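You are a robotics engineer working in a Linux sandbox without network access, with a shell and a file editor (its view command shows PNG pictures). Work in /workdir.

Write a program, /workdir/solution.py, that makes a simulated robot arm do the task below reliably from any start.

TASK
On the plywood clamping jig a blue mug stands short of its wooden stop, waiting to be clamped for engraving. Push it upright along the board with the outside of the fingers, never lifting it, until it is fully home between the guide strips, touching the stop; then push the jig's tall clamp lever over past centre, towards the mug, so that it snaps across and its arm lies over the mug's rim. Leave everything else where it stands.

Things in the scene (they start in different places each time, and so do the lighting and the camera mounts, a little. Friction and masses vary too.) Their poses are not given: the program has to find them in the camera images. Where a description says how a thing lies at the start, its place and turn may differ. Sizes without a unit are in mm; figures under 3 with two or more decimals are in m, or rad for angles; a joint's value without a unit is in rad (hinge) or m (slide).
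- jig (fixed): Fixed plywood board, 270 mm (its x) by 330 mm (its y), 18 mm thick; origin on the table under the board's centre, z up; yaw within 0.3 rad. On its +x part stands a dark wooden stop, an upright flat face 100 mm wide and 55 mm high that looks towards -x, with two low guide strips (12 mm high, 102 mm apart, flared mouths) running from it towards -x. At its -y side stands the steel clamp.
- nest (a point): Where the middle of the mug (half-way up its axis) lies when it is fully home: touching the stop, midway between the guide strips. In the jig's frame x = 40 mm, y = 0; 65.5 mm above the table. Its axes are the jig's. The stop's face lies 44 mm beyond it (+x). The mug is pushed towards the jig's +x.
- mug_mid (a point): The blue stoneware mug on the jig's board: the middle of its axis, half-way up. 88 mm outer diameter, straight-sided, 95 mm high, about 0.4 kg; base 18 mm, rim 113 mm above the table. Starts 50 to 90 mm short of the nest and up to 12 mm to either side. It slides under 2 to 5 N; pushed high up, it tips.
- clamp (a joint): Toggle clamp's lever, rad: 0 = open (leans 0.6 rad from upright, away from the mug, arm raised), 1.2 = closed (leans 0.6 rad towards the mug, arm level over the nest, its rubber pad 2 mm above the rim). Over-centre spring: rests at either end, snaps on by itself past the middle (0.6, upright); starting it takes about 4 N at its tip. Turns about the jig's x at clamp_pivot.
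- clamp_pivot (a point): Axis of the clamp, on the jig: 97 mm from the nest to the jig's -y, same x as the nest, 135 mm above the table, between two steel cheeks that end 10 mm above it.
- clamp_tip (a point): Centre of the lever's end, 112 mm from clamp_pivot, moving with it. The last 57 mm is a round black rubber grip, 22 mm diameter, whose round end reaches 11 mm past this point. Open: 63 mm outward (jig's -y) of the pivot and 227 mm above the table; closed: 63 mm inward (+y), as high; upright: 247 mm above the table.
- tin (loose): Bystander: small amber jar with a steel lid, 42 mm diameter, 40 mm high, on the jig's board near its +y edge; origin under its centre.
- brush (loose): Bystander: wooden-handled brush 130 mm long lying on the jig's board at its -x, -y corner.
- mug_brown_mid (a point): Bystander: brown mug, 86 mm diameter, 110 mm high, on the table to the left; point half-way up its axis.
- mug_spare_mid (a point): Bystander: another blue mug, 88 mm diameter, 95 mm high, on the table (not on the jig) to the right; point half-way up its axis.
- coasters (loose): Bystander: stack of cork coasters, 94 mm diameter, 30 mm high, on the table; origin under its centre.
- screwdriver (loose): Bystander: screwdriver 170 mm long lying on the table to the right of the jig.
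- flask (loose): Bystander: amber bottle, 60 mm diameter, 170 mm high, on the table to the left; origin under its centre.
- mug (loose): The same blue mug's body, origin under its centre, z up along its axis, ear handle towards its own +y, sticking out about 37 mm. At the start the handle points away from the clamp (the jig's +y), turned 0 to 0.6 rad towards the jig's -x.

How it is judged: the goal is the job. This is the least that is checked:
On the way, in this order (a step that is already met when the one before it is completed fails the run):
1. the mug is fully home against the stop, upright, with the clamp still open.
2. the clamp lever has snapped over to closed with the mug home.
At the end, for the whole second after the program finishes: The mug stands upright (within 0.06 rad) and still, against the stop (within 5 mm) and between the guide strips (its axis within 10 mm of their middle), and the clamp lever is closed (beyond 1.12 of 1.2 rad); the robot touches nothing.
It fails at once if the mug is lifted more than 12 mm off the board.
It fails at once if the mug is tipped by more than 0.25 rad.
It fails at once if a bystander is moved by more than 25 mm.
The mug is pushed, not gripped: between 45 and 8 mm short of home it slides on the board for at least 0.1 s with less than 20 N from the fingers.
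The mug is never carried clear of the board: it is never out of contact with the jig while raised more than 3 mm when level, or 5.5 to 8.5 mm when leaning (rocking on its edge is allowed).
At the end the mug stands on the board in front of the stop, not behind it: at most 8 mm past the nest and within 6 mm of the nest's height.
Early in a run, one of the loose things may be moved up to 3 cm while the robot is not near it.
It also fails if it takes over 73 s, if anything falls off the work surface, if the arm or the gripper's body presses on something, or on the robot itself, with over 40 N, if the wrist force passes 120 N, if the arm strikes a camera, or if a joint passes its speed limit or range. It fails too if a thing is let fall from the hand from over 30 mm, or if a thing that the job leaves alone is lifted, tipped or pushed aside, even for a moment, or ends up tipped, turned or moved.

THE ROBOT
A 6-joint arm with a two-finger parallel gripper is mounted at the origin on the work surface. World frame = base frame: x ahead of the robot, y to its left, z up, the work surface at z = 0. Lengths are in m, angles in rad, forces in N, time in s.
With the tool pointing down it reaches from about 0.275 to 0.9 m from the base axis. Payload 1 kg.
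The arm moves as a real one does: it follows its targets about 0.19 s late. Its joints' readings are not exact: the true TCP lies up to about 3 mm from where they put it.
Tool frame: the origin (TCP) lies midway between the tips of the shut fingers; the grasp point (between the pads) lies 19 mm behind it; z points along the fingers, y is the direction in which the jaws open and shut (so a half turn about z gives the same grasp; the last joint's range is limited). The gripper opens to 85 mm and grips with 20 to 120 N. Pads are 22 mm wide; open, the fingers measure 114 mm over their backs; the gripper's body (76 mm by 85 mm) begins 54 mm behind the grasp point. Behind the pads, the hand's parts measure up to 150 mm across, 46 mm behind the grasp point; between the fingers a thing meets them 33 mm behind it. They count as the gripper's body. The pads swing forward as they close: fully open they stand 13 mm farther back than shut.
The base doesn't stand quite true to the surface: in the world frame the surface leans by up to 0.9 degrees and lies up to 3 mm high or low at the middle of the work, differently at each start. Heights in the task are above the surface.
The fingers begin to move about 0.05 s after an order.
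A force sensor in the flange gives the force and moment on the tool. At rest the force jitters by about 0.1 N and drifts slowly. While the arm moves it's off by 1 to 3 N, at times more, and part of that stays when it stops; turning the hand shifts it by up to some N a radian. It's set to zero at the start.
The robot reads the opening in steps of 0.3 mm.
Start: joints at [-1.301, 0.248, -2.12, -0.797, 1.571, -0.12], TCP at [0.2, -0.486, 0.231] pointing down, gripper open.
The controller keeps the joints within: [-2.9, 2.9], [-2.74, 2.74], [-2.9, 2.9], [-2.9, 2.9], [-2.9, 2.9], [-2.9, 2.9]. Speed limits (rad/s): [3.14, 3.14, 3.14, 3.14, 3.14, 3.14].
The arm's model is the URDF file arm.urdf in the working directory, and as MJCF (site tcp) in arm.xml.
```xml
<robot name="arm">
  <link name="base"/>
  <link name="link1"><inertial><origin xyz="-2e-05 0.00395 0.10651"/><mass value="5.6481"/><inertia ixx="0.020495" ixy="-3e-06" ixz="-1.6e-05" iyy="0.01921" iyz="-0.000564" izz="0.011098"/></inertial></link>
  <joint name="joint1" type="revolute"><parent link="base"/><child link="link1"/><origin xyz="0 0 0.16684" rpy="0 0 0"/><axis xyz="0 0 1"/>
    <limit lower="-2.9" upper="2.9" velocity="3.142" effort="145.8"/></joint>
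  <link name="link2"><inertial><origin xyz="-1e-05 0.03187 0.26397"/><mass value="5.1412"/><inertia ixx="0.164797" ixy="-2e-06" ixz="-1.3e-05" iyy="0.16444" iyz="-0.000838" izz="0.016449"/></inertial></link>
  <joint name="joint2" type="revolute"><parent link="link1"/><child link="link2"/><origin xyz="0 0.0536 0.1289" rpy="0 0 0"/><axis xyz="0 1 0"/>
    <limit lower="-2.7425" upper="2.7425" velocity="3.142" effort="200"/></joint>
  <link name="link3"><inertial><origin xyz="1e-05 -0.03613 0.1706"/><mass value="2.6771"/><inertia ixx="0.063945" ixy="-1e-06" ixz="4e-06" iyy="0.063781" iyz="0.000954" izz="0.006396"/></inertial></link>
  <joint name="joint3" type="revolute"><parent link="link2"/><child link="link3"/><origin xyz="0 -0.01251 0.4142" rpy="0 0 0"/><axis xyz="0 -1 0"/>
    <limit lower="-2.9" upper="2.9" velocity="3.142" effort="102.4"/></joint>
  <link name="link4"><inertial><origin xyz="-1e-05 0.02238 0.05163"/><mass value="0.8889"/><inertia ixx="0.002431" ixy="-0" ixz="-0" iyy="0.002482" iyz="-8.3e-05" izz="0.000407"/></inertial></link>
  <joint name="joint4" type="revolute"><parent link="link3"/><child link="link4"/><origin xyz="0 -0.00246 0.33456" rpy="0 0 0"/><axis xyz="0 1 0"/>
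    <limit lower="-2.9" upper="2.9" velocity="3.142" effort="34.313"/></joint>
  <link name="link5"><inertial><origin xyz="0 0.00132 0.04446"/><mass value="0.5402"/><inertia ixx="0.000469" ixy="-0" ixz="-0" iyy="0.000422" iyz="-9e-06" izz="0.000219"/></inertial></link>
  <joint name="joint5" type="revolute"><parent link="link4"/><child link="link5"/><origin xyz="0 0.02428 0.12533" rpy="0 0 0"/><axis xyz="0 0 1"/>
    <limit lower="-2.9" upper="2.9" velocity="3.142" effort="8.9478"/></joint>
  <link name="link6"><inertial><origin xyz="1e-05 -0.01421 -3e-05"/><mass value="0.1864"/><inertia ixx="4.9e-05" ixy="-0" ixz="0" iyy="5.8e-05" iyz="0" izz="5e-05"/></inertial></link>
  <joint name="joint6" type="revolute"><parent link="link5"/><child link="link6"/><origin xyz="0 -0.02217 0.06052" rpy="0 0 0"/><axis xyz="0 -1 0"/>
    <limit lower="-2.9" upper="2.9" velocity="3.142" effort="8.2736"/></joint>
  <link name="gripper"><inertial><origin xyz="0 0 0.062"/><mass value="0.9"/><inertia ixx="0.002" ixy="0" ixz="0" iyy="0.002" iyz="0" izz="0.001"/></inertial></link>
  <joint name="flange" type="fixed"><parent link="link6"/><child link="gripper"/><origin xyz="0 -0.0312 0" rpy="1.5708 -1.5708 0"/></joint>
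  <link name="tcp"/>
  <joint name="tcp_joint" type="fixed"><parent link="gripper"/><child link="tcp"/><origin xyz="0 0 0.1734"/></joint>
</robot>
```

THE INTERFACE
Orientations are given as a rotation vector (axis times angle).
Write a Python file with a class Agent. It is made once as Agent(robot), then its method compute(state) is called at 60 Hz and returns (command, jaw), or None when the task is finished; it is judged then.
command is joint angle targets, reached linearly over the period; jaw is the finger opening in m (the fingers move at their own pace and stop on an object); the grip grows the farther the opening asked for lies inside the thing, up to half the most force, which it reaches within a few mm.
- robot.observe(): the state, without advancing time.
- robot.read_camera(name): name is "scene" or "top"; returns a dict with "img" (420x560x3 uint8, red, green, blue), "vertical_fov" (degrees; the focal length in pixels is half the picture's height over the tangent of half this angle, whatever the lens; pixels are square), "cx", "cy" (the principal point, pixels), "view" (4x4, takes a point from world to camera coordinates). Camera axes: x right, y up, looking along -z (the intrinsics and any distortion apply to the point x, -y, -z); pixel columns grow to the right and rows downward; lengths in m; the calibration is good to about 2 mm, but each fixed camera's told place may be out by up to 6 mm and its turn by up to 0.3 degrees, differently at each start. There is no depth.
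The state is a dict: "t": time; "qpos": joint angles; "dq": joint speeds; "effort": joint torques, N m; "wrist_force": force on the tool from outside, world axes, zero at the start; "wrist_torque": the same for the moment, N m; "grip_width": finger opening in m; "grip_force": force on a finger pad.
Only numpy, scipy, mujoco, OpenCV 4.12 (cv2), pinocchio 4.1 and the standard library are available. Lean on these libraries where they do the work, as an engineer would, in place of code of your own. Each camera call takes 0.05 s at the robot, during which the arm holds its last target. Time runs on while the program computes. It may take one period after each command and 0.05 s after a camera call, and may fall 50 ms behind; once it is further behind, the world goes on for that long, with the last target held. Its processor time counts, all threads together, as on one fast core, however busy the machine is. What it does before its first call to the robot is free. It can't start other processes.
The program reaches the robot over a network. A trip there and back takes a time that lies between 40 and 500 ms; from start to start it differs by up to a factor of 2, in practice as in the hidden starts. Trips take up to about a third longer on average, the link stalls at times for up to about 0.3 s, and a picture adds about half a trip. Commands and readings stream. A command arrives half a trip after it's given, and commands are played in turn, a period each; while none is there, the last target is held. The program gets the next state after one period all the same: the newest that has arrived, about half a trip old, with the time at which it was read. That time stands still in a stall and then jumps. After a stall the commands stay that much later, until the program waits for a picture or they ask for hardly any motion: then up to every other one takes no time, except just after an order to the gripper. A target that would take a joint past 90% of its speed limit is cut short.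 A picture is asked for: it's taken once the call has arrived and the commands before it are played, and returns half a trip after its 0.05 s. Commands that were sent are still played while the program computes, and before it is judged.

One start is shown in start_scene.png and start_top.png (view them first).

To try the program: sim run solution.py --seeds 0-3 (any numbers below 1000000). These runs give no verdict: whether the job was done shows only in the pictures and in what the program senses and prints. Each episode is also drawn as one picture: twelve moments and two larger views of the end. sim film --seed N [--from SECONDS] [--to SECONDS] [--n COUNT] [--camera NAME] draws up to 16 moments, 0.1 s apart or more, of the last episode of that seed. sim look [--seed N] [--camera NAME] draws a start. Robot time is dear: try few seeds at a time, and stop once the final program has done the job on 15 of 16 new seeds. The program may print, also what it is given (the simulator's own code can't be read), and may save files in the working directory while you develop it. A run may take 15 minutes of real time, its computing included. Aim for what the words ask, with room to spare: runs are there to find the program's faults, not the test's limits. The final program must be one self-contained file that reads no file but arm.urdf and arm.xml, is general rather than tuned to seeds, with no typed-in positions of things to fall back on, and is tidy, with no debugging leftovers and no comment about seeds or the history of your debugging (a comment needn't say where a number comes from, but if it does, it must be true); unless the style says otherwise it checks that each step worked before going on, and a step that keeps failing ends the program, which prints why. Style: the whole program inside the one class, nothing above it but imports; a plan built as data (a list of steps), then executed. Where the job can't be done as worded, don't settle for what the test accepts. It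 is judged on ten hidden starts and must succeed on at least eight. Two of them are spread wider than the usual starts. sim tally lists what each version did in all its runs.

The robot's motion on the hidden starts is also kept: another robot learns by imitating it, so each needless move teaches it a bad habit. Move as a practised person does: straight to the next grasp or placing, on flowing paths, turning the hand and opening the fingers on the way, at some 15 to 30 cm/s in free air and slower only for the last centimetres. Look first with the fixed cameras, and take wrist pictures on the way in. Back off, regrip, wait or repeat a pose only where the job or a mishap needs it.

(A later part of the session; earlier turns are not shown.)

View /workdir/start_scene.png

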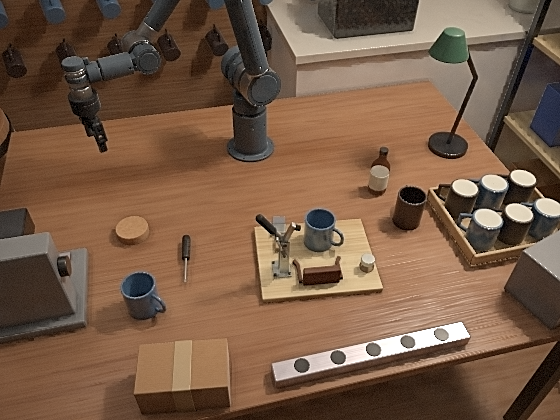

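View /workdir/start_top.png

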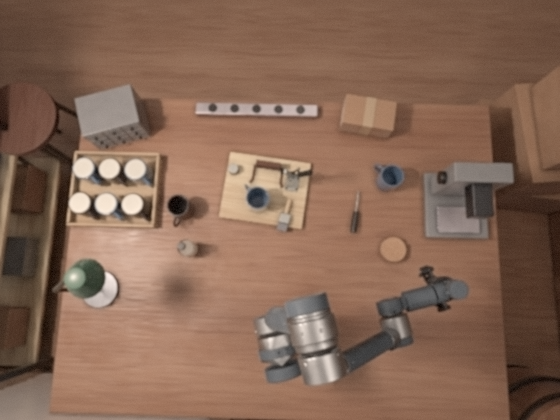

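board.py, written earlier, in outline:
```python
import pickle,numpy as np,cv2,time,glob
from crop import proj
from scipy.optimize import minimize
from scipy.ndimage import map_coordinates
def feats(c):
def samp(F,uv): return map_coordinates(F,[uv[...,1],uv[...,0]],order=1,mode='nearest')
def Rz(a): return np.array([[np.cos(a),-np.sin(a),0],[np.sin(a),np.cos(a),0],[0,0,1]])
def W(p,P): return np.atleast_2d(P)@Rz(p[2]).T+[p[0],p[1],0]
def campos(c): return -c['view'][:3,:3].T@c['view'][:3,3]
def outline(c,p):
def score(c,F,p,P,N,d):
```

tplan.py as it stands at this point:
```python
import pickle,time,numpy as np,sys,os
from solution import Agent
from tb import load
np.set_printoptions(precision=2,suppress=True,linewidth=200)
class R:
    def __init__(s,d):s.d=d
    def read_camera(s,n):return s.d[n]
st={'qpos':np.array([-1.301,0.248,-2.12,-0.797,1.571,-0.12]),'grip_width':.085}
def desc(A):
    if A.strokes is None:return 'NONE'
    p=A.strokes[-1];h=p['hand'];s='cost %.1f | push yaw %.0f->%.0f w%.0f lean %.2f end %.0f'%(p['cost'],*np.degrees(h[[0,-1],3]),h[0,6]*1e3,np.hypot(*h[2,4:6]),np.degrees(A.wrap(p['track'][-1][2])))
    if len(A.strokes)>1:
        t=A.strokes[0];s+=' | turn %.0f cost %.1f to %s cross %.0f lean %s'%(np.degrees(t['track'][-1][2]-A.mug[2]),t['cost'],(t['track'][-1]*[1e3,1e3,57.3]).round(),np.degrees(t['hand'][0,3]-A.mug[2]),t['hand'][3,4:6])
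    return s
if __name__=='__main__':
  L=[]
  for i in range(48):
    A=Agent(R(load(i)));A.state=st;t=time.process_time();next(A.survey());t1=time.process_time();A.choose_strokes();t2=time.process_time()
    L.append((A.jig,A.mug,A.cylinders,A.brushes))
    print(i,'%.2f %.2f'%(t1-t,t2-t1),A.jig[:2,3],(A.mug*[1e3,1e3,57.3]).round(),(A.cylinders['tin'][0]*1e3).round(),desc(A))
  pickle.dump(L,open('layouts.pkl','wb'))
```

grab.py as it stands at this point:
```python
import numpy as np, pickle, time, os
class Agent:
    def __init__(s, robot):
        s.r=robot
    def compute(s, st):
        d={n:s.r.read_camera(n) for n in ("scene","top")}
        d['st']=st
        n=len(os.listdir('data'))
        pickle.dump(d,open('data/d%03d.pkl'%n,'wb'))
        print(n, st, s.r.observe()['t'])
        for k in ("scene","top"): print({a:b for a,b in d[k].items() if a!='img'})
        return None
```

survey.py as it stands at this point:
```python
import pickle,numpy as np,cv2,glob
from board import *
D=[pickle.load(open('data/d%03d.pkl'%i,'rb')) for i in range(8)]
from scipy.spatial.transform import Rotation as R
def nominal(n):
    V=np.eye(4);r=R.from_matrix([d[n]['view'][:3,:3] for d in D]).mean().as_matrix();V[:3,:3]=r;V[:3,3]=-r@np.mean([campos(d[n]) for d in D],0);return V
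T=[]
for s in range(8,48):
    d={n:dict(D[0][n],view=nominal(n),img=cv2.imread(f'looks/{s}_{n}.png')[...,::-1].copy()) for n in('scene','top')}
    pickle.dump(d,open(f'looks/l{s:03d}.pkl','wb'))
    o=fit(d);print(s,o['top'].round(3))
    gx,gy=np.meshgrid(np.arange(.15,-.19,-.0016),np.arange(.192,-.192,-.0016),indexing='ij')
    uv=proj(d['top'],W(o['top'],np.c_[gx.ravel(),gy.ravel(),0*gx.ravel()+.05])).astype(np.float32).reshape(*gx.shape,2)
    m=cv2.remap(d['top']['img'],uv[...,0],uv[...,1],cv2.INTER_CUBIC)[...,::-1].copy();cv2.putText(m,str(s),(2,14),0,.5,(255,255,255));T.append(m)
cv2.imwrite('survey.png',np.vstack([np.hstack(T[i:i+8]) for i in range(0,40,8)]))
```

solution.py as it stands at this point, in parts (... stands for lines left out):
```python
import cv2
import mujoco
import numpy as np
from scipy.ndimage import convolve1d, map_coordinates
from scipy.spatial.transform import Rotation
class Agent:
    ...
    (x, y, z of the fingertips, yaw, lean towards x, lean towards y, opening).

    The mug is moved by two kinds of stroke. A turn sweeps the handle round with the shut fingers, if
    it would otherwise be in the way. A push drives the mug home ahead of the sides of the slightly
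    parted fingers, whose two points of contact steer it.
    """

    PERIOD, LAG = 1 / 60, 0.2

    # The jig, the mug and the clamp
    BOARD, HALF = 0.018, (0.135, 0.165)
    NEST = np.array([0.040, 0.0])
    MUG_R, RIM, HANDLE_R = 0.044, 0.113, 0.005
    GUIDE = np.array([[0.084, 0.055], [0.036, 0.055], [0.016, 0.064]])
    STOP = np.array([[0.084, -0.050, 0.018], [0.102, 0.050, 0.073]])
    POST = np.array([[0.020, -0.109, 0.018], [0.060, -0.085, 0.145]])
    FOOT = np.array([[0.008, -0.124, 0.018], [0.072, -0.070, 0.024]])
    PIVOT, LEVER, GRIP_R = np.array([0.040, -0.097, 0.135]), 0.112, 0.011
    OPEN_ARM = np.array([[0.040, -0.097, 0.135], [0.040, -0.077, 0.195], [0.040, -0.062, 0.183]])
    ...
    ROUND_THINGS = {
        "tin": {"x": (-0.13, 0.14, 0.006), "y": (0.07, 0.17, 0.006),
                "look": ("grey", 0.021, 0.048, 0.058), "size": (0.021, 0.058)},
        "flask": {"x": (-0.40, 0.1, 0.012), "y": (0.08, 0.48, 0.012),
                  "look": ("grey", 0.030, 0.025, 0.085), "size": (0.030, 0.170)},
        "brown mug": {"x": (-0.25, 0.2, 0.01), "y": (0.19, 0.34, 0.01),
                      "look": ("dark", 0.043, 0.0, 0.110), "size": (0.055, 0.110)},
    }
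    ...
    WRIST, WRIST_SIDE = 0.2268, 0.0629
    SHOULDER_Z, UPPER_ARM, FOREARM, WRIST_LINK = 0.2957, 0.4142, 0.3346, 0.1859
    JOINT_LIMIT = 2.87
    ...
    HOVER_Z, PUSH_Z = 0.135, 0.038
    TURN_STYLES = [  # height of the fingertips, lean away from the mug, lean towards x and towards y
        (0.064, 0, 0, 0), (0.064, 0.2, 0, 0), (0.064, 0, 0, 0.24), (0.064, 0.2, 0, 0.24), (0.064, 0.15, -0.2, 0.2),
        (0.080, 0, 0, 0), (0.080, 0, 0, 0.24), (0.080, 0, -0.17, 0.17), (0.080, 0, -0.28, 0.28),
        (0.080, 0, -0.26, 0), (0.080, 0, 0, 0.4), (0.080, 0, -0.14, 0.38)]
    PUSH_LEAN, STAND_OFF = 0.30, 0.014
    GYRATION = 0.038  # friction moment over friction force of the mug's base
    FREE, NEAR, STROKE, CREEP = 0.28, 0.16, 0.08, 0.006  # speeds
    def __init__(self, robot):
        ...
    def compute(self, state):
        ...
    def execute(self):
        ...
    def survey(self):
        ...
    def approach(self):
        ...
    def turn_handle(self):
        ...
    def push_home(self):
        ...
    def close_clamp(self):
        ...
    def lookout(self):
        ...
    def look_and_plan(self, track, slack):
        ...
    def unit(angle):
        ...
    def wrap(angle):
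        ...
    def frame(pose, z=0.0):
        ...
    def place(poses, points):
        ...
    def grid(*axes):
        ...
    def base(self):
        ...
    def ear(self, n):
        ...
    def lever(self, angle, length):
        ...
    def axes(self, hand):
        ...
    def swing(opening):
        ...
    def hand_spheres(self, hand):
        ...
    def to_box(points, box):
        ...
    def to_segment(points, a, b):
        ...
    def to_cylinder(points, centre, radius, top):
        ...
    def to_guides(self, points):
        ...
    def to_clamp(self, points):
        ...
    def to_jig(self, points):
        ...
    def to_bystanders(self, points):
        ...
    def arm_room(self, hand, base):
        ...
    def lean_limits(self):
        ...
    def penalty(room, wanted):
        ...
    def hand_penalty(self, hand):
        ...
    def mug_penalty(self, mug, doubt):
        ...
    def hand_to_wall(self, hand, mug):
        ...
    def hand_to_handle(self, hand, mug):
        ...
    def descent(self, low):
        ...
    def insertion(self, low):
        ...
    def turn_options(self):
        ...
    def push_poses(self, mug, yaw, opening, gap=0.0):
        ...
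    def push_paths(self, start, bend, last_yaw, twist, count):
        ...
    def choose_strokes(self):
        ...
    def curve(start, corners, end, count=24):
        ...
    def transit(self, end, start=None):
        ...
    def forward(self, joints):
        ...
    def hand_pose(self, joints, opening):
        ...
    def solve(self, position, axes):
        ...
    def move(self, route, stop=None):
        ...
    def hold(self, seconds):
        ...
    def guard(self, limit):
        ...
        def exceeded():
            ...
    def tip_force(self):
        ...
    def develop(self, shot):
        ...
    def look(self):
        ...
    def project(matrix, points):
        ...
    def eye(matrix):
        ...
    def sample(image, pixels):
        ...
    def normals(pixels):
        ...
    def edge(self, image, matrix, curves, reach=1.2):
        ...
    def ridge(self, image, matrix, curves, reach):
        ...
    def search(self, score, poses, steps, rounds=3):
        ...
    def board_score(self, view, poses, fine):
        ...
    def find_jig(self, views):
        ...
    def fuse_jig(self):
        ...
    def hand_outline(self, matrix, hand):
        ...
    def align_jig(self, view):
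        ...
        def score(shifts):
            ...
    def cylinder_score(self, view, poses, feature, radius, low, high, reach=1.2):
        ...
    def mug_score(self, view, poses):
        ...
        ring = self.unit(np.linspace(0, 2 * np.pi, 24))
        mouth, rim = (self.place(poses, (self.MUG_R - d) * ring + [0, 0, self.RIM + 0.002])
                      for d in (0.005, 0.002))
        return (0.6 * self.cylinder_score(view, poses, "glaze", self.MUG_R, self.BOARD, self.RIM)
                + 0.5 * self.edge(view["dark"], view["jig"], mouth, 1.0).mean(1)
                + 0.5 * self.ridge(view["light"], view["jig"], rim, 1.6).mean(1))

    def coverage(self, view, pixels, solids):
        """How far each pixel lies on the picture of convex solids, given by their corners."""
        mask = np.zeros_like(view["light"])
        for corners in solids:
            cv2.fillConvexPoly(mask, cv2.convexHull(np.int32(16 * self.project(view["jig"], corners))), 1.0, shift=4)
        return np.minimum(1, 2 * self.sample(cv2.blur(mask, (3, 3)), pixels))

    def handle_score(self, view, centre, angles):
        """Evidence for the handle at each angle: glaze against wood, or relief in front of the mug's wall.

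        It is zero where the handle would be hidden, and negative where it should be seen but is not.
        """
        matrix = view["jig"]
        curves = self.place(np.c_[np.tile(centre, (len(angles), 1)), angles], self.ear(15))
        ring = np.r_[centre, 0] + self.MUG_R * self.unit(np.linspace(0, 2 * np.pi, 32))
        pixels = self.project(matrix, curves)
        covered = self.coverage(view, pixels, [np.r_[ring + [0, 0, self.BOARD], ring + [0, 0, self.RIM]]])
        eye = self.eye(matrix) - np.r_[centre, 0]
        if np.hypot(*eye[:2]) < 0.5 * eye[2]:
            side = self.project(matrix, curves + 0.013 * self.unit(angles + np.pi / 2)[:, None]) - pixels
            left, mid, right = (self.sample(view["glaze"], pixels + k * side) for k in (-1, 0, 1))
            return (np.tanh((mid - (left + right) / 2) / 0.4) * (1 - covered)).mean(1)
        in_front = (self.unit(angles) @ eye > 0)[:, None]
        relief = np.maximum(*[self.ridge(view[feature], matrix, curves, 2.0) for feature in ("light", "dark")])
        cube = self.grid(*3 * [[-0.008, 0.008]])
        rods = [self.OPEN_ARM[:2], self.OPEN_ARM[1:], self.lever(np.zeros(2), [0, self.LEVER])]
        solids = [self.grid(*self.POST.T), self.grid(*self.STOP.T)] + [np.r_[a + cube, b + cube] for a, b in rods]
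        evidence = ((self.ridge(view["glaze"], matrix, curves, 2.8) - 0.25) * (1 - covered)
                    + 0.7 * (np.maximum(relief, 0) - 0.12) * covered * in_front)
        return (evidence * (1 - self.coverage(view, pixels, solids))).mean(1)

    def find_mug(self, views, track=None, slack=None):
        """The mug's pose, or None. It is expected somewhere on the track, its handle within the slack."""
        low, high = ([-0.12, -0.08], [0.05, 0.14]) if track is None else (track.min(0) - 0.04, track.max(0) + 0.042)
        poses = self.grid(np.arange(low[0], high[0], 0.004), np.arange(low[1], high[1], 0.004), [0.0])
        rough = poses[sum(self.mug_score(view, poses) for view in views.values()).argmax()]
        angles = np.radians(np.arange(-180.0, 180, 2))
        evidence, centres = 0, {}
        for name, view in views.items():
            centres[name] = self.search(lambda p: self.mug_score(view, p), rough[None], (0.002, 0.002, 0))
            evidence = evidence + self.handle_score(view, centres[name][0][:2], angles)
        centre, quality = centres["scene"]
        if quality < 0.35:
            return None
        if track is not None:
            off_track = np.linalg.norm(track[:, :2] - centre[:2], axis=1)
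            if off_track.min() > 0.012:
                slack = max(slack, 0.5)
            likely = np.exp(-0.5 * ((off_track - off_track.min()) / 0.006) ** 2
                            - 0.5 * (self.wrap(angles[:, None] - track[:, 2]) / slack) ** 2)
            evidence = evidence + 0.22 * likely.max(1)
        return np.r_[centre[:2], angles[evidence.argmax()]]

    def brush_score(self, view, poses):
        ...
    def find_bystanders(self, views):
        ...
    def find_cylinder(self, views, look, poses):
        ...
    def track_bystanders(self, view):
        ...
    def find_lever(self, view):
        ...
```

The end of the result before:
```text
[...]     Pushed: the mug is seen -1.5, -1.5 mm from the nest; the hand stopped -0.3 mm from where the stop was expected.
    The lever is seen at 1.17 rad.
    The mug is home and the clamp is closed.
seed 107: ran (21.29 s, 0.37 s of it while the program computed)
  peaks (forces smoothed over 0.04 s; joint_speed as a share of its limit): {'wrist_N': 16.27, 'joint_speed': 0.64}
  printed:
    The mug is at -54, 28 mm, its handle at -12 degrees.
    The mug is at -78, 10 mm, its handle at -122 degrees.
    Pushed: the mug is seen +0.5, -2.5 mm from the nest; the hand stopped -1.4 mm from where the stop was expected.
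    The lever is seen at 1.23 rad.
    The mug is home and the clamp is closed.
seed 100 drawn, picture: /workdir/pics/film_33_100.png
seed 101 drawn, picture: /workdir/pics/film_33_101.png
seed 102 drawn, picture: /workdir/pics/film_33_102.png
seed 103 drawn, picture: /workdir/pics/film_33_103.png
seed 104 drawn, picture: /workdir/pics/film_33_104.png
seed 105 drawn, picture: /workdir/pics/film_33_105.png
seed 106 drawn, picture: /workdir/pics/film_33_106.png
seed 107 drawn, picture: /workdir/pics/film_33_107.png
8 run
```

```bash
cd /workdir; cat > zoom.sh <<'E'
s=$1; cam=$2; shift; shift; i=0; rm -f /tmp/z_*.png
for t in "$@"; do sim film --seed $s --from $t --to $(python -c "print($t+.2)") --n 2 --camera $cam > /tmp/o; cp $(sed 's/picture: //' /tmp/o) /tmp/z_$i.png; i=$((i+1)); done
python -c "
import cv2,numpy as np,glob,os
T=[];x,y=map(int,os.environ.get('XY','260 180').split())
for f in sorted(glob.glob('/tmp/z_*.png')):
    im=cv2.imread(f)
    for o in(0,600):T.append(cv2.resize(im[y:y+150,o+x:o+x+150],(480,480),interpolation=cv2.INTER_CUBIC))
cv2.imwrite('f.png',np.vstack([np.hstack(T[i:i+4]) for i in range(0,len(T),4)]))"
E
bash zoom.sh 101 scene 3.9 4.3 4.7 5.1 5.5 5.9
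```

View /workdir/f.png

View /workdir/pics/film_33_101.png

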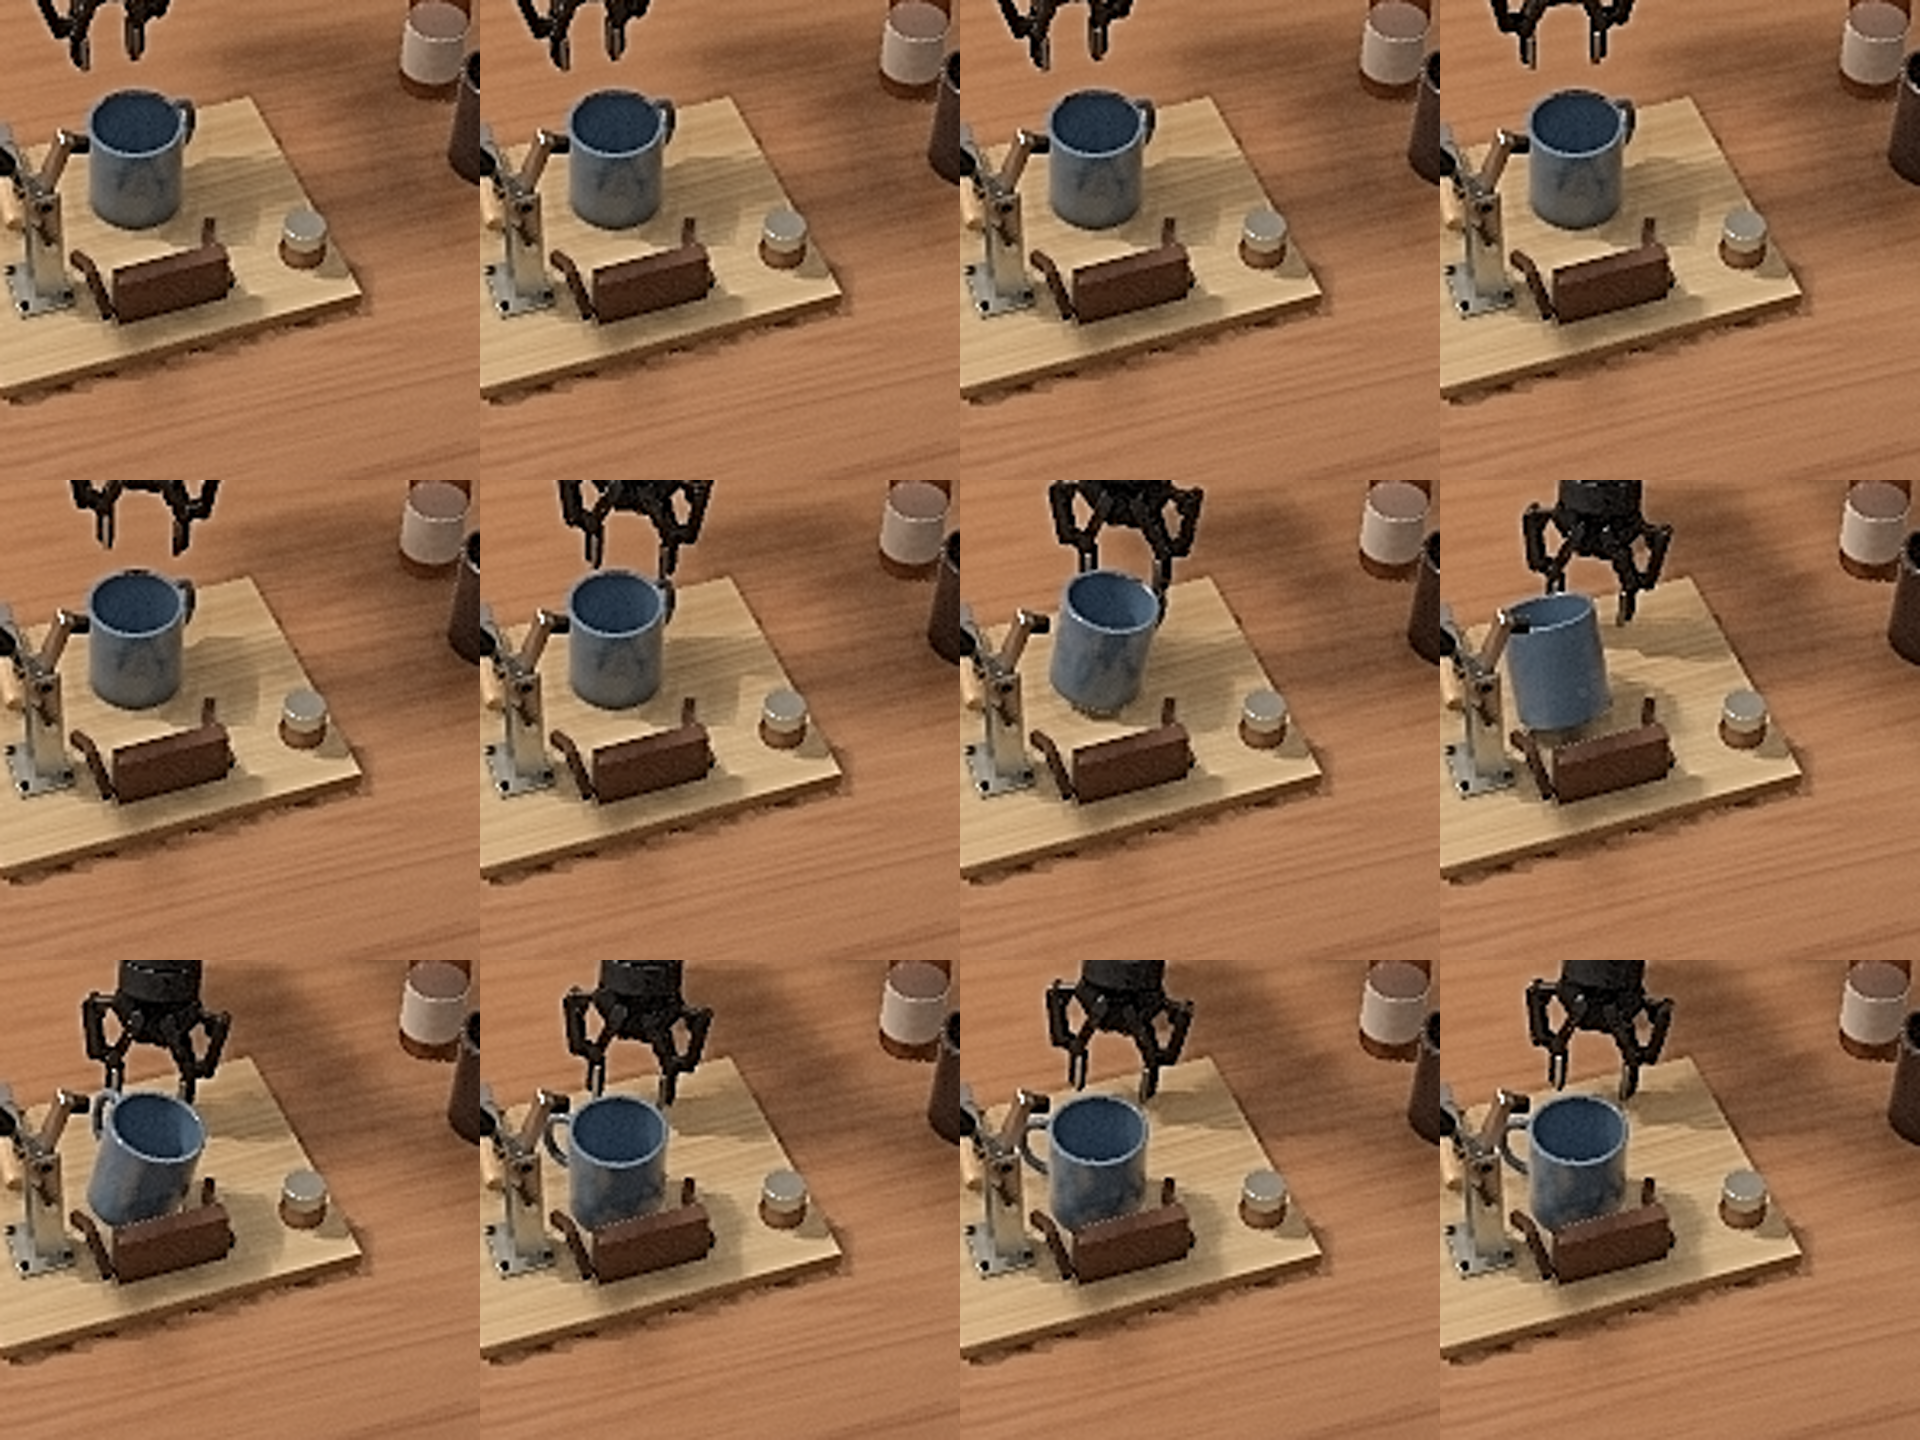

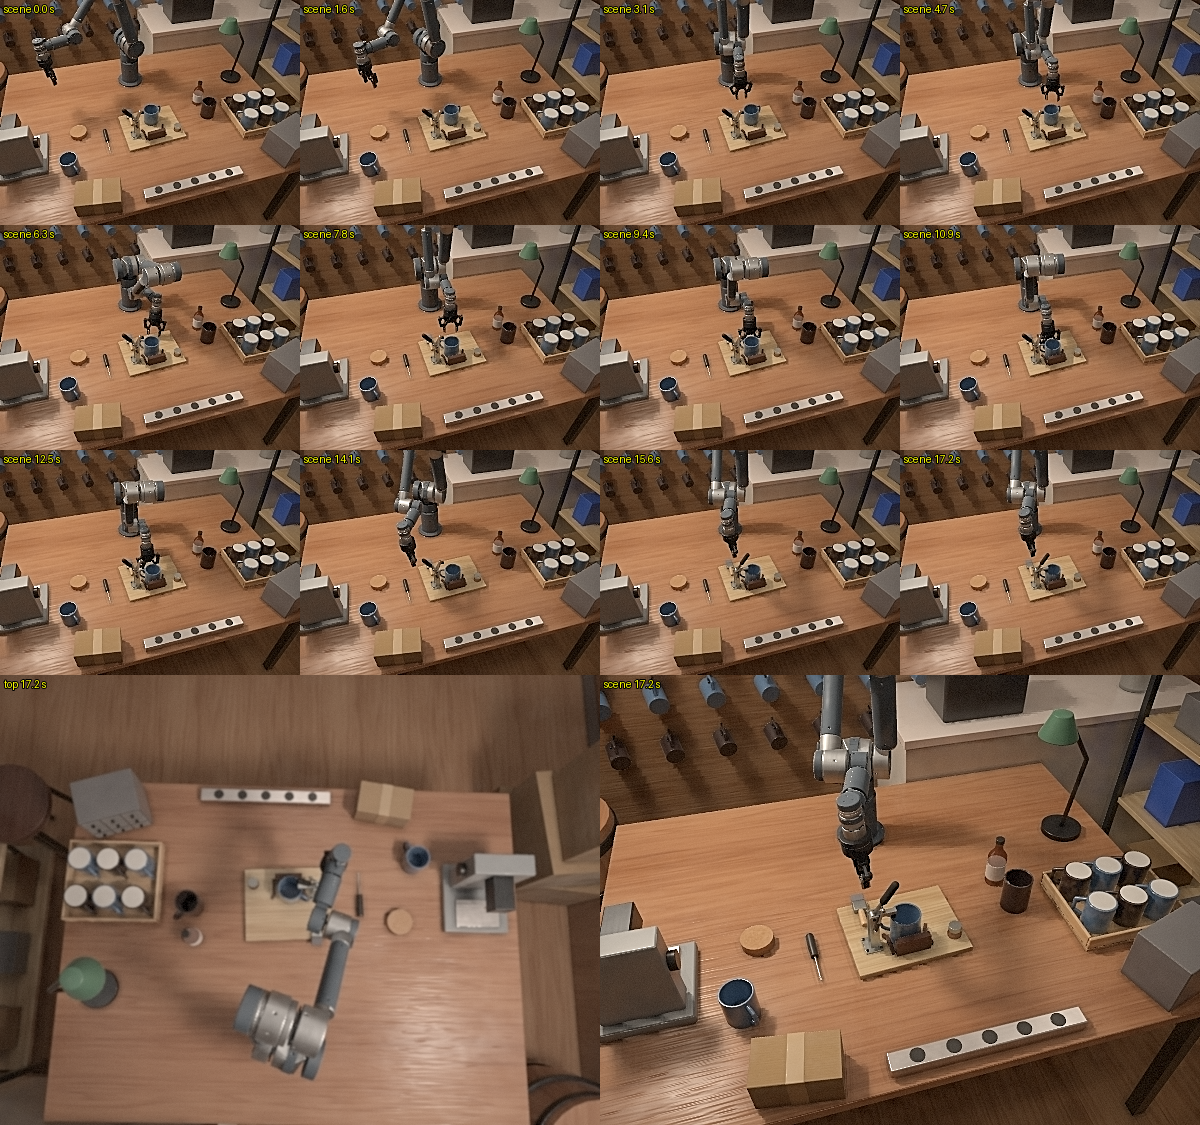

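```bash
cd /workdir; for s in 101 $(seq 48 78); do for c in scene top; do p=$(sim look --seed $s --camera $c | sed 's/picture: //'); mv $p looks/${s}_$c.png; done; done
python - <<'E'
import pickle,cv2,numpy as np
from board import campos
from scipy.spatial.transform import Rotation as R
D=[pickle.load(open('data/d%03d.pkl'%i,'rb')) for i in range(8)]
def nominal(n):
    V=np.eye(4);r=R.from_matrix([d[n]['view'][:3,:3] for d in D]).mean().as_matrix();V[:3,:3]=r;V[:3,3]=-r@np.mean([campos(d[n]) for d in D],0);return V
for s in [*range(48,79),101]:
    pickle.dump({n:dict(D[0][n],view=nominal(n),img=cv2.imread(f'looks/{s}_{n}.png')[...,::-1].copy()) for n in('scene','top')},open(f'looks/l{s:03d}.pkl','wb'))
s=open('solution.py').read()
i=s.index("    def coverage(self");j=s.index("    def find_mug(self")
s=s[:i]+'''    def coverage(self, view, pixels, solids):
        """How far each pixel lies on the picture of convex solids, given by their corners."""
        mask = np.zeros_like(view["light"])
        for corners in solids:
            cv2.fillConvexPoly(mask, cv2.convexHull(np.int32(16 * self.project(view["jig"], corners))), 1.0, shift=4)
        return np.minimum(1, 1.5 * self.sample(cv2.blur(mask, (3, 3)), pixels))

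    def handle_score(self, view, centre, angles):
        """Evidence for the handle at each angle: glaze against wood, or relief in front of the mug's wall.

        It is zero where the handle would be hidden, and negative where it should be seen but is not.
        """
        matrix = view["jig"]
        curves = self.place(np.c_[np.tile(centre, (len(angles), 1)), angles], self.ear(15))
        pixels = self.project(matrix, curves)
        ring = np.r_[centre, 0] + self.MUG_R * self.unit(np.linspace(0, 2 * np.pi, 32))
        body = np.r_[ring + [0, 0, self.BOARD], ring + [0, 0, self.RIM]]
        covered = self.coverage(view, pixels, [body])
        eye = self.eye(matrix) - np.r_[centre, 0]
        if np.hypot(*eye[:2]) < 0.5 * eye[2]:
            side = self.project(matrix, curves + 0.013 * self.unit(angles + np.pi / 2)[:, None]) - pixels
            left, mid, right = (self.sample(view["glaze"], pixels + k * side) for k in (-1, 0, 1))
            return (np.tanh((mid - (left + right) / 2) / 0.4) * (1 - covered)).mean(1)

        cube = self.grid(*3 * [[-0.008, 0.008]])
        rods = [self.OPEN_ARM[:2], self.OPEN_ARM[1:], self.lever(np.zeros(2), [0, self.LEVER])]
        jig = [self.grid(*self.POST.T), self.grid(*self.STOP.T)] + [np.r_[a + cube, b + cube] for a, b in rods]
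        relief = np.maximum(*[self.ridge(view[feature], matrix, curves, 2.0) for feature in ("light", "dark")])
        in_front = (self.unit(angles) @ eye > 0)[:, None] * covered * (1 - self.coverage(view, pixels, jig))
        scores = (0.7 * (np.maximum(relief, 0) - 0.12) * in_front).mean(1)

        # Beside the mug, add up the pixels that each handle would cover: for it if they are glazed, else against it.
        corner = pixels.min((0, 1)) - 4
        window = corner + np.dstack(np.meshgrid(*[np.arange(0, n + 4, 0.5) for n in pixels.max((0, 1)) - corner]))
        slender = cv2.morphologyEx(view["glaze"], cv2.MORPH_TOPHAT, cv2.getStructuringElement(cv2.MORPH_ELLIPSE, (13, 13)))
        votes = (np.tanh(self.sample(slender, window) / self.S) - self.T) * (1 - self.coverage(view, window, jig + [body]))
        for n, line in enumerate(np.int32(8 * (pixels - corner))):
            drawn = cv2.polylines(np.zeros(votes.shape, np.uint8), [line], False, 1, 6, shift=2)
            scores[n] += votes[drawn > 0].sum() / 400
        return scores

'''+s[j:]
s=s.replace("    PERIOD, LAG","    S,T=.6,.45\n    PERIOD, LAG")
open('solution.py','w').write(s)
E
cat > th2.py <<'E'
from tplan import *
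A=Agent(None);ang=np.radians(np.arange(-180.,180,2));DD=[]
for i in range(80):
    d=load(i);V={n:A.develop(d[n]) for n in('top','scene')};A.fits,q=A.find_jig(V)
    for n in V:V[n]['jig']=V[n]['world']@A.frame(A.fits[n]['pose'])
    m=A.find_mug(V);ct=A.search(lambda p:A.mug_score(V['top'],p),(m*[1,1,0])[None],(.002,.002,0))[0]
    et=A.handle_score(V['top'],ct[:2],ang);DD.append((ang[et.argmax()],i,V['scene'],m,et.max()))
DD.sort(key=lambda x:x[0])
for th,i,v,m,e in DD:
    o=[]
    for A.S,A.T in((.6,.45),(.6,.6),(.4,.55),(.9,.45)):
        es=A.handle_score(v,m[:2],ang);k=es.argmax();near=np.abs(A.wrap(ang-th))<.07
        o.append('%5.0f (%.2f %.2f)'%(np.degrees(A.wrap(ang[k]-th)),es[k],es[near].max()))
    print('%2d top %4.0f (%.2f) both %3.0f'%(i,np.degrees(th),e,np.degrees(A.wrap(m[2]-th))),*o)
t=time.time();A.handle_score(v,m[:2],ang);print(time.time()-t)
E
python th2.py
```

```text
18 top -178 (0.44) both   0    -6 (-0.00 -0.00)    -6 (-0.00 -0.00)    -6 (-0.00 -0.00)    -6 (-0.00 -0.00)
12 top -164 (0.50) both   0   -30 (-0.00 -0.00)   -30 (-0.00 -0.01)   -30 (-0.00 -0.00)   -30 (-0.00 -0.01)
75 top -162 (0.48) both  -2   -50 (-0.00 -0.03)   -50 (-0.01 -0.07)   -50 (-0.00 -0.03)   -50 (-0.00 -0.05)
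45 top -158 (0.34) both  -2    90 (0.00 -0.13)    84 (0.00 -0.23)    84 (0.00 -0.13)    84 (0.00 -0.18)
60 top -154 (0.49) both   0   -54 (-0.00 -0.04)   -54 (-0.00 -0.07)   -54 (-0.00 -0.03)   -54 (-0.00 -0.06)
13 top -142 (0.30) both   0   126 (0.03 -0.10)   126 (0.03 -0.19)   126 (0.03 -0.09)   126 (0.03 -0.16)
31 top -132 (0.50) both   0     2 (0.02 0.02)   -64 (-0.00 -0.07)     2 (0.05 0.05)   -64 (-0.00 -0.06)
62 top -102 (0.41) both   0     2 (0.09 0.09)     2 (0.03 0.03)     2 (0.11 0.11)     2 (0.03 0.03)
10 top  -98 (0.51) both   2   -82 (-0.00 -0.04)   -82 (-0.00 -0.16)     0 (0.01 0.01)   -82 (-0.00 -0.14)
 2 top  -86 (0.46) both   0     2 (0.07 0.07)  -104 (-0.00 -0.03)     2 (0.12 0.12)  -104 (-0.00 -0.03)
17 top  -64 (0.39) both   2     2 (0.11 0.11)     2 (0.02 0.02)     2 (0.15 0.15)     2 (0.02 0.02)
51 top  -62 (0.41) both   2     2 (0.01 0.01)  -132 (-0.00 -0.07)     2 (0.03 0.03)  -132 (-0.00 -0.05)
58 top  -56 (0.43) both   0     6 (0.13 0.10)     6 (0.10 0.05)     6 (0.13 0.11)     6 (0.12 0.07)
73 top  -54 (0.35) both   0     6 (0.01 0.00)     6 (0.01 0.00)     6 (0.01 0.00)     6 (0.01 0.00)
38 top  -40 (0.43) both   0    12 (0.18 0.01)    12 (0.18 0.01)    12 (0.18 0.01)    12 (0.18 0.01)
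37 top  -36 (0.45) both   0     8 (0.12 0.07)     8 (0.12 0.07)     8 (0.12 0.07)     8 (0.12 0.07)
46 top  -36 (0.50) both  -2     4 (0.06 0.06)     4 (0.06 0.06)     4 (0.06 0.06)     4 (0.06 0.06)
43 top  -32 (0.40) both   0    10 (0.03 0.02)    10 (0.03 0.02)    10 (0.03 0.02)    10 (0.03 0.02)
 8 top  -30 (0.44) both  -6    -6 (0.24 0.12)    -6 (0.24 0.12)    -6 (0.24 0.12)    -6 (0.24 0.12)
36 top  -24 (0.36) both  -2    -2 (0.07 0.07)    -2 (0.07 0.07)    -2 (0.07 0.07)    -2 (0.07 0.07)
15 top  -22 (0.45) both  -2    -2 (0.13 0.13)    -2 (0.12 0.12)    -2 (0.12 0.12)    -2 (0.12 0.12)
67 top  -16 (0.40) both   2     2 (0.33 0.33)     2 (0.33 0.33)     2 (0.33 0.33)     2 (0.33 0.33)
 6 top  -14 (0.44) both   0     0 (0.10 0.10)     0 (0.10 0.10)     0 (0.10 0.10)     0 (0.10 0.10)
 3 top  -12 (0.36) both   0     0 (0.14 0.14)     0 (0.14 0.14)     0 (0.14 0.14)     0 (0.14 0.14)
42 top  -12 (0.31) both   0     0 (0.11 0.11)     0 (0.11 0.11)     0 (0.11 0.11)     0 (0.11 0.11)
57 top  -10 (0.51) both   0    -8 (0.14 0.14)    -8 (0.14 0.14)    -8 (0.14 0.14)    -8 (0.14 0.14)
 1 top   -8 (0.36) both   2     2 (0.09 0.09)     2 (0.07 0.07)     2 (0.09 0.09)     2 (0.08 0.08)
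23 top   -8 (0.47) both  -2     6 (0.19 0.08)     6 (0.19 0.08)     6 (0.19 0.08)     6 (0.19 0.08)
25 top   -8 (0.33) both   0    -2 (0.12 0.12)    -2 (0.12 0.12)    -2 (0.12 0.12)    -2 (0.12 0.12)
30 top   -8 (0.43) both  -2    -2 (0.21 0.21)    -2 (0.21 0.21)    -2 (0.21 0.21)    -2 (0.21 0.21)
29 top   -6 (0.37) both   2     2 (0.11 0.11)     2 (0.11 0.11)     2 (0.11 0.11)     2 (0.11 0.11)
70 top   -2 (0.32) both  -2    -2 (0.15 0.15)    -2 (0.13 0.13)    -2 (0.15 0.15)    -2 (0.14 0.14)
74 top   -2 (0.45) both   0    -2 (0.04 0.04)    -2 (0.04 0.04)    -2 (0.04 0.04)    -2 (0.04 0.04)
19 top    0 (0.41) both  -2    -4 (0.15 0.15)    -4 (0.15 0.15)    -4 (0.15 0.15)    -4 (0.15 0.15)
32 top    0 (0.47) both   0     0 (0.11 0.11)     0 (0.11 0.11)     0 (0.11 0.11)     0 (0.11 0.11)
27 top    2 (0.34) both   0     0 (0.09 0.09)     0 (0.09 0.09)     0 (0.09 0.09)     0 (0.09 0.09)
66 top    2 (0.44) both   2    -8 (0.13 0.12)    -8 (0.13 0.11)    -8 (0.13 0.12)    -8 (0.13 0.11)
47 top    4 (0.36) both   2   -10 (0.12 0.07)   -10 (0.12 0.07)   -10 (0.12 0.07)   -10 (0.12 0.07)
61 top    4 (0.40) both   0   -80 (0.00 -0.03)   -80 (0.00 -0.06)   -80 (0.00 -0.04)   -80 (0.00 -0.05)
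64 top   12 (0.41) both   2     2 (0.26 0.26)     2 (0.26 0.26)     2 (0.26 0.26)     2 (0.26 0.26)
76 top   12 (0.57) both  -2    -8 (0.04 -0.02)    -8 (0.02 -0.06)    -8 (0.04 -0.03)    -8 (0.03 -0.03)
 9 top   14 (0.36) both   0    -6 (0.06 0.02)   -20 (0.04 -0.04)    -6 (0.05 0.03)   -20 (0.05 -0.01)
21 top   14 (0.29) both   0   -12 (0.08 0.05)   -12 (0.08 0.04)   -12 (0.08 0.05)   -12 (0.08 0.05)
24 top   18 (0.34) both  -4    -4 (0.23 0.23)    -4 (0.21 0.21)    -4 (0.23 0.23)    -4 (0.22 0.22)
39 top   20 (0.42) both  -2   138 (-0.00 -0.03)   134 (-0.00 -0.08)   134 (-0.00 -0.04)   138 (-0.00 -0.04)
26 top   22 (0.42) both   0     0 (0.12 0.12)     0 (0.04 0.04)     0 (0.16 0.16)     0 (0.04 0.04)
54 top   24 (0.32) both   2     4 (0.08 0.08)   -20 (0.02 -0.02)     4 (0.11 0.11)   -20 (0.02 -0.01)
 5 top   34 (0.35) both   0     0 (0.07 0.07)   -24 (0.00 -0.02)     0 (0.10 0.10)   -24 (0.01 -0.01)
69 top   40 (0.45) both   0     0 (0.15 0.15)     0 (0.02 0.02)     0 (0.20 0.20)     0 (0.01 0.01)
49 top   46 (0.29) both   0     0 (0.17 0.17)     0 (0.04 0.04)     0 (0.22 0.22)     0 (0.03 0.03)
35 top   58 (0.41) both   0     0 (0.19 0.19)     0 (0.06 0.06)     0 (0.24 0.24)     0 (0.04 0.04)
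72 top   58 (0.36) both   0     2 (0.01 0.01)   130 (-0.01 -0.11)     2 (0.06 0.06)   130 (-0.01 -0.10)
71 top   62 (0.43) both   0     0 (0.12 0.12)  -100 (0.00 -0.00)     0 (0.17 0.17)  -100 (0.01 -0.01)
14 top   64 (0.48) both   2     2 (0.07 0.07)  -142 (0.00 -0.05)     2 (0.13 0.13)  -142 (0.00 -0.05)
33 top   68 (0.45) both   2     2 (0.07 0.07)   104 (-0.01 -0.06)     4 (0.13 0.13)   106 (-0.01 -0.06)
53 top   80 (0.51) both   0     0 (0.01 0.01)  -116 (0.00 -0.10)     0 (0.05 0.05)  -116 (0.00 -0.09)
20 top   86 (0.52) both   2     2 (0.11 0.11)   -96 (0.00 -0.01)     2 (0.15 0.15)   -96 (0.00 -0.01)
56 top   86 (0.47) both   0     0 (0.03 0.03)    60 (-0.00 -0.09)     0 (0.07 0.07)    60 (-0.00 -0.08)
11 top   92 (0.52) both   0     2 (0.15 0.15)     2 (0.03 0.03)     2 (0.20 0.20)     2 (0.01 0.01)
 0 top   94 (0.51) both   0     2 (0.06 0.06)    84 (-0.00 -0.06)     2 (0.12 0.12)    84 (-0.00 -0.06)
41 top   94 (0.45) both   0  -160 (0.00 -0.11)  -160 (0.00 -0.17)  -160 (0.00 -0.11)  -160 (0.00 -0.14)
44 top   94 (0.52) both   0  -154 (0.03 -0.06)  -154 (0.03 -0.14)  -154 (0.03 -0.04)  -154 (0.03 -0.12)
77 top   94 (0.53) both   0     0 (0.08 0.08)    76 (-0.00 -0.04)     0 (0.13 0.13)    76 (-0.00 -0.04)
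78 top  102 (0.51) both   0  -150 (0.01 -0.09)  -150 (0.01 -0.16)  -150 (0.01 -0.08)  -150 (0.01 -0.13)
48 top  108 (0.49) both   0    42 (-0.00 -0.12)    42 (-0.00 -0.19)    42 (-0.00 -0.12)    42 (-0.00 -0.15)
16 top  110 (0.54) both   2    72 (-0.00 -0.06)    72 (-0.00 -0.15)    72 (-0.00 -0.03)    72 (-0.00 -0.13)
59 top  110 (0.40) both   0     4 (-0.00 -0.00)    56 (-0.00 -0.09)     4 (0.03 0.03)    56 (-0.00 -0.08)
79 top  116 (0.56) both   0    34 (-0.00 -0.05)    34 (-0.00 -0.10)    34 (-0.00 -0.05)    34 (-0.00 -0.08)
55 top  120 (0.42) both   0    52 (-0.01 -0.13)    52 (-0.01 -0.19)    52 (-0.01 -0.14)    52 (-0.01 -0.15)
50 top  128 (0.49) both   0   164 (0.00 -0.00)   164 (0.00 -0.00)   164 (0.00 -0.00)   164 (0.00 -0.00)
 4 top  130 (0.43) both   2    50 (-0.01 -0.10)    50 (-0.01 -0.17)    50 (-0.01 -0.10)    50 (-0.01 -0.13)
65 top  130 (0.57) both   0    42 (-0.00 -0.03)    42 (-0.00 -0.05)    42 (-0.00 -0.02)    42 (-0.00 -0.04)
40 top  138 (0.43) both   2    42 (-0.01 -0.04)    42 (-0.01 -0.08)    42 (-0.01 -0.04)    42 (-0.01 -0.06)
52 top  140 (0.52) both   0     6 (0.01 -0.00)    32 (-0.01 -0.03)     6 (0.01 0.00)    32 (-0.01 -0.03)
63 top  140 (0.36) both   0    16 (-0.00 -0.01)    16 (-0.00 -0.01)    16 (-0.00 -0.01)    16 (-0.00 -0.01)
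22 top  146 (0.39) both   0   122 (-0.00 -0.00)   122 (-0.01 -0.01)     2 (-0.00 -0.00)   122 (-0.00 -0.00)
28 top  162 (0.46) both   0    -2 (-0.00 -0.00)     2 (-0.00 -0.00)    -2 (-0.00 -0.00)     2 (-0.00 -0.00)
68 top  162 (0.42) both   0    88 (0.00 -0.00)    88 (0.00 -0.00)    88 (0.00 -0.00)    88 (0.00 -0.00)
34 top  174 (0.41) both   0   116 (0.00 -0.00)   116 (0.00 -0.00)   116 (0.00 -0.00)   116 (0.00 -0.00)
 7 top  176 (0.48) both   0   -16 (-0.00 -0.01)   -16 (-0.00 -0.01)   -16 (-0.00 -0.01)   -16 (-0.00 -0.01)
0.013713359832763672
```

```bash
cd /workdir; sed -i 's/False, 1, 6, shift=2/False, 1, self.W, shift=2/;s/MORPH_ELLIPSE, (13, 13)/MORPH_ELLIPSE, (self.K,self.K)/;s/sum() \/ 400/sum() \/ (self.W*45)/;s/    S,T=.6,.45/    S,T,W,K=.4,.3,4,15/' solution.py; cat > th3.py <<'E'
from tplan import *
import itertools
A=Agent(None);ang=np.radians(np.arange(-180.,180,2));DD=[]
for i in range(80):
    d=load(i);V={n:A.develop(d[n]) for n in('top','scene')};A.fits,q=A.find_jig(V)
    for n in V:V[n]['jig']=V[n]['world']@A.frame(A.fits[n]['pose'])
    m=A.find_mug(V);ct=A.search(lambda p:A.mug_score(V['top'],p),(m*[1,1,0])[None],(.002,.002,0))[0]
    et=A.handle_score(V['top'],ct[:2],ang);DD.append((ang[et.argmax()],i,V['scene'],m))
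DD.sort(key=lambda x:x[0]);TH=np.array([d[0] for d in DD]);side=(abs(TH)>.7)&(abs(TH)<2.5);print(np.degrees(TH[side]).round())
for A.S,A.T,A.W,A.K in itertools.product((.25,.45),(.25,.4),(4,6),(15,25)):
    E=[];P=[];Q=[]
    for th,i,v,m in DD:
        es=A.handle_score(v,m[:2],ang);E.append(A.wrap(ang[es.argmax()]-th));Q.append(es.max())
        P.append([A.wrap(ang[(es+.15*np.exp(-.5*(A.wrap(ang-th-o)/.3)**2)).argmax()]-th) for o in(0,.25,-.25)])
    E=np.degrees(E);P=np.degrees(P)
    print(A.S,A.T,A.W,A.K,'side>8:',(abs(E[side])>8).sum(),'q %.2f'%np.median(np.array(Q)[side]),'prior side>8',(abs(P[side])>8).sum(0),'all>15',(abs(P)>15).sum(0),E[side].round().astype(int))
E
python th3.py
```

```text
[-142. -132. -102.  -98.  -86.  -64.  -62.  -56.  -54.   46.   58.   58.   62.   64.   68.   80.   86.   86.   92.   94.   94.   94.   94.  102.  108.  110.  110.  116.  120.  128.  130.  130.  138.
  140.  140.]
0.25 0.25 4 15 side>8: 1 q 0.51 prior side>8 [0 3 2] all>15 [0 0 1] [ -2  -2   4   0   2   2   0   0   6   0  -2   2   0   4   2   0   0   0   2   0  -2   4   2   0   4   2   2   2   2   0   2   2   2   2 118]
0.25 0.25 4 25 side>8: 3 q 0.61 prior side>8 [0 3 2] all>15 [0 1 2] [  0  -2   4   0   6   2   0   0 -50   0  -2   2   0   4   2  -2   0   2   2   0  -4   2   2  -2   2   0   2   0   0 -28   0  -2   0   2 112]
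0.25 0.25 6 15 side>8: 1 q 0.41 prior side>8 [0 3 2] all>15 [0 0 1] [ -2   0   4   0   2   2   2   0   6   0   2   2   0   4   4   0   2   0   4   0   0   4   0   0   4   0   2   2   4   0   2   2   2   4 118]
0.25 0.25 6 25 side>8: 2 q 0.53 prior side>8 [0 3 2] all>15 [0 2 2] [ -2   0   4   0   2   2   2   0   6   0   2   2   0   4   4   0   0   0   4   0  -4   2   0  -2   2   0   2   0   0 -28   0  -2   0   2 112]
0.25 0.4 4 15 side>8: 2 q 0.36 prior side>8 [0 4 2] all>15 [0 0 0] [ -2  -2   4   0   2   2   2   0   6   0  -2   2   0   4   2   0   2   0   2   0  -2   4   2   0   4   2   2   2  52   0   2   2   2   4 120]
0.25 0.4 4 25 side>8: 2 q 0.47 prior side>8 [0 3 2] all>15 [0 0 2] [  0  -2   4   0   2   2   0   0   6   0  -2   2   0   4   2  -2   0   2   2   0  -4   2   2  -2   2   0   2   0   0 -26   0  -2   0   2 114]
0.25 0.4 6 15 side>8: 2 q 0.32 prior side>8 [0 4 2] all>15 [0 0 4] [ -2   0   2   0   2   2   2   0   6   0   2   2   0   2   4   0   2   0   4   0   0   4   0   0   6   2   2   4  52   0   2   2   4   4 122]
0.25 0.4 6 25 side>8: 1 q 0.40 prior side>8 [0 3 2] all>15 [0 0 2] [ -2   0   4   0   2   2   2   0   6   0   2   2   0   4   4   0   2   0   4   0  -4   2   0  -2   2   0   2   0   0   0   0   0   0   2 114]
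0.45 0.25 4 15 side>8: 2 q 0.34 prior side>8 [0 4 2] all>15 [0 1 1] [ -2   0   4   0   2   2   2   0   6   0   0   2   0   2   2   0   2   0   2   0  -2   4   0   0   4   2   2   2  52   0   2   2   2   4 120]
0.45 0.25 4 25 side>8: 2 q 0.41 prior side>8 [0 3 2] all>15 [0 0 2] [  0   0   4   0   2   2   2   0   6   0   0   2   0   4   2   0   2   0   2   0  -4   2   0  -2   2   0   2   0   0 -24   0  -2   0   2 114]
0.45 0.25 6 15 side>8: 2 q 0.28 prior side>8 [0 5 2] all>15 [0 0 2] [ -2   0   2   0   2   2   2   0   6   0   0   2   0   2   4   0   2   0   4   2   0   4   0   0   6   2   2   4  52   0   2   2   4   4 122]
0.45 0.25 6 25 side>8: 1 q 0.34 prior side>8 [0 3 2] all>15 [0 0 1] [ -2   0   2   0   2   2   2   0   6   0   0   2   0   4   4   0   2   0   4   2  -2   2   0  -2   2   0   2   0   0   2   2   0   2   2 114]
0.45 0.4 4 15 side>8: 7 q 0.20 prior side>8 [1 8 3] all>15 [0 4 3] [  -2    0    2    0    2    2    2    0    6    0    0    2    0    2    2    0    2    0    2    2 -160    4    0    0   42    2    2   30   52  164   50    2    4    4  126]
0.45 0.4 4 25 side>8: 1 q 0.27 prior side>8 [0 3 2] all>15 [0 0 1] [  0   0   4   0   2   2   2   0   6   0   0   2   0   2   2   0   2   0   2   2  -2   2   0   0   2   0   2   0   2   0   2   0   2   2 118]
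0.45 0.4 6 15 side>8: 11 q 0.15 prior side>8 [2 9 4] all>15 [0 4 6] [ 126    0    2    0    2    2    2    0    6    0    0    2    0    2    4    0    2    0    2    2 -160    4    0 -150   42    2    4   30   52  164   52   42   42    4  124]
0.45 0.4 6 25 side>8: 1 q 0.21 prior side>8 [0 3 2] all>15 [0 0 1] [ -2   0   2   0   2   2   2   0   6   0   0   2   0   2   4   0   2   0   4   2  -2   2   0   0   4   0   2   2   2   2   2   0   2   2 114]
```

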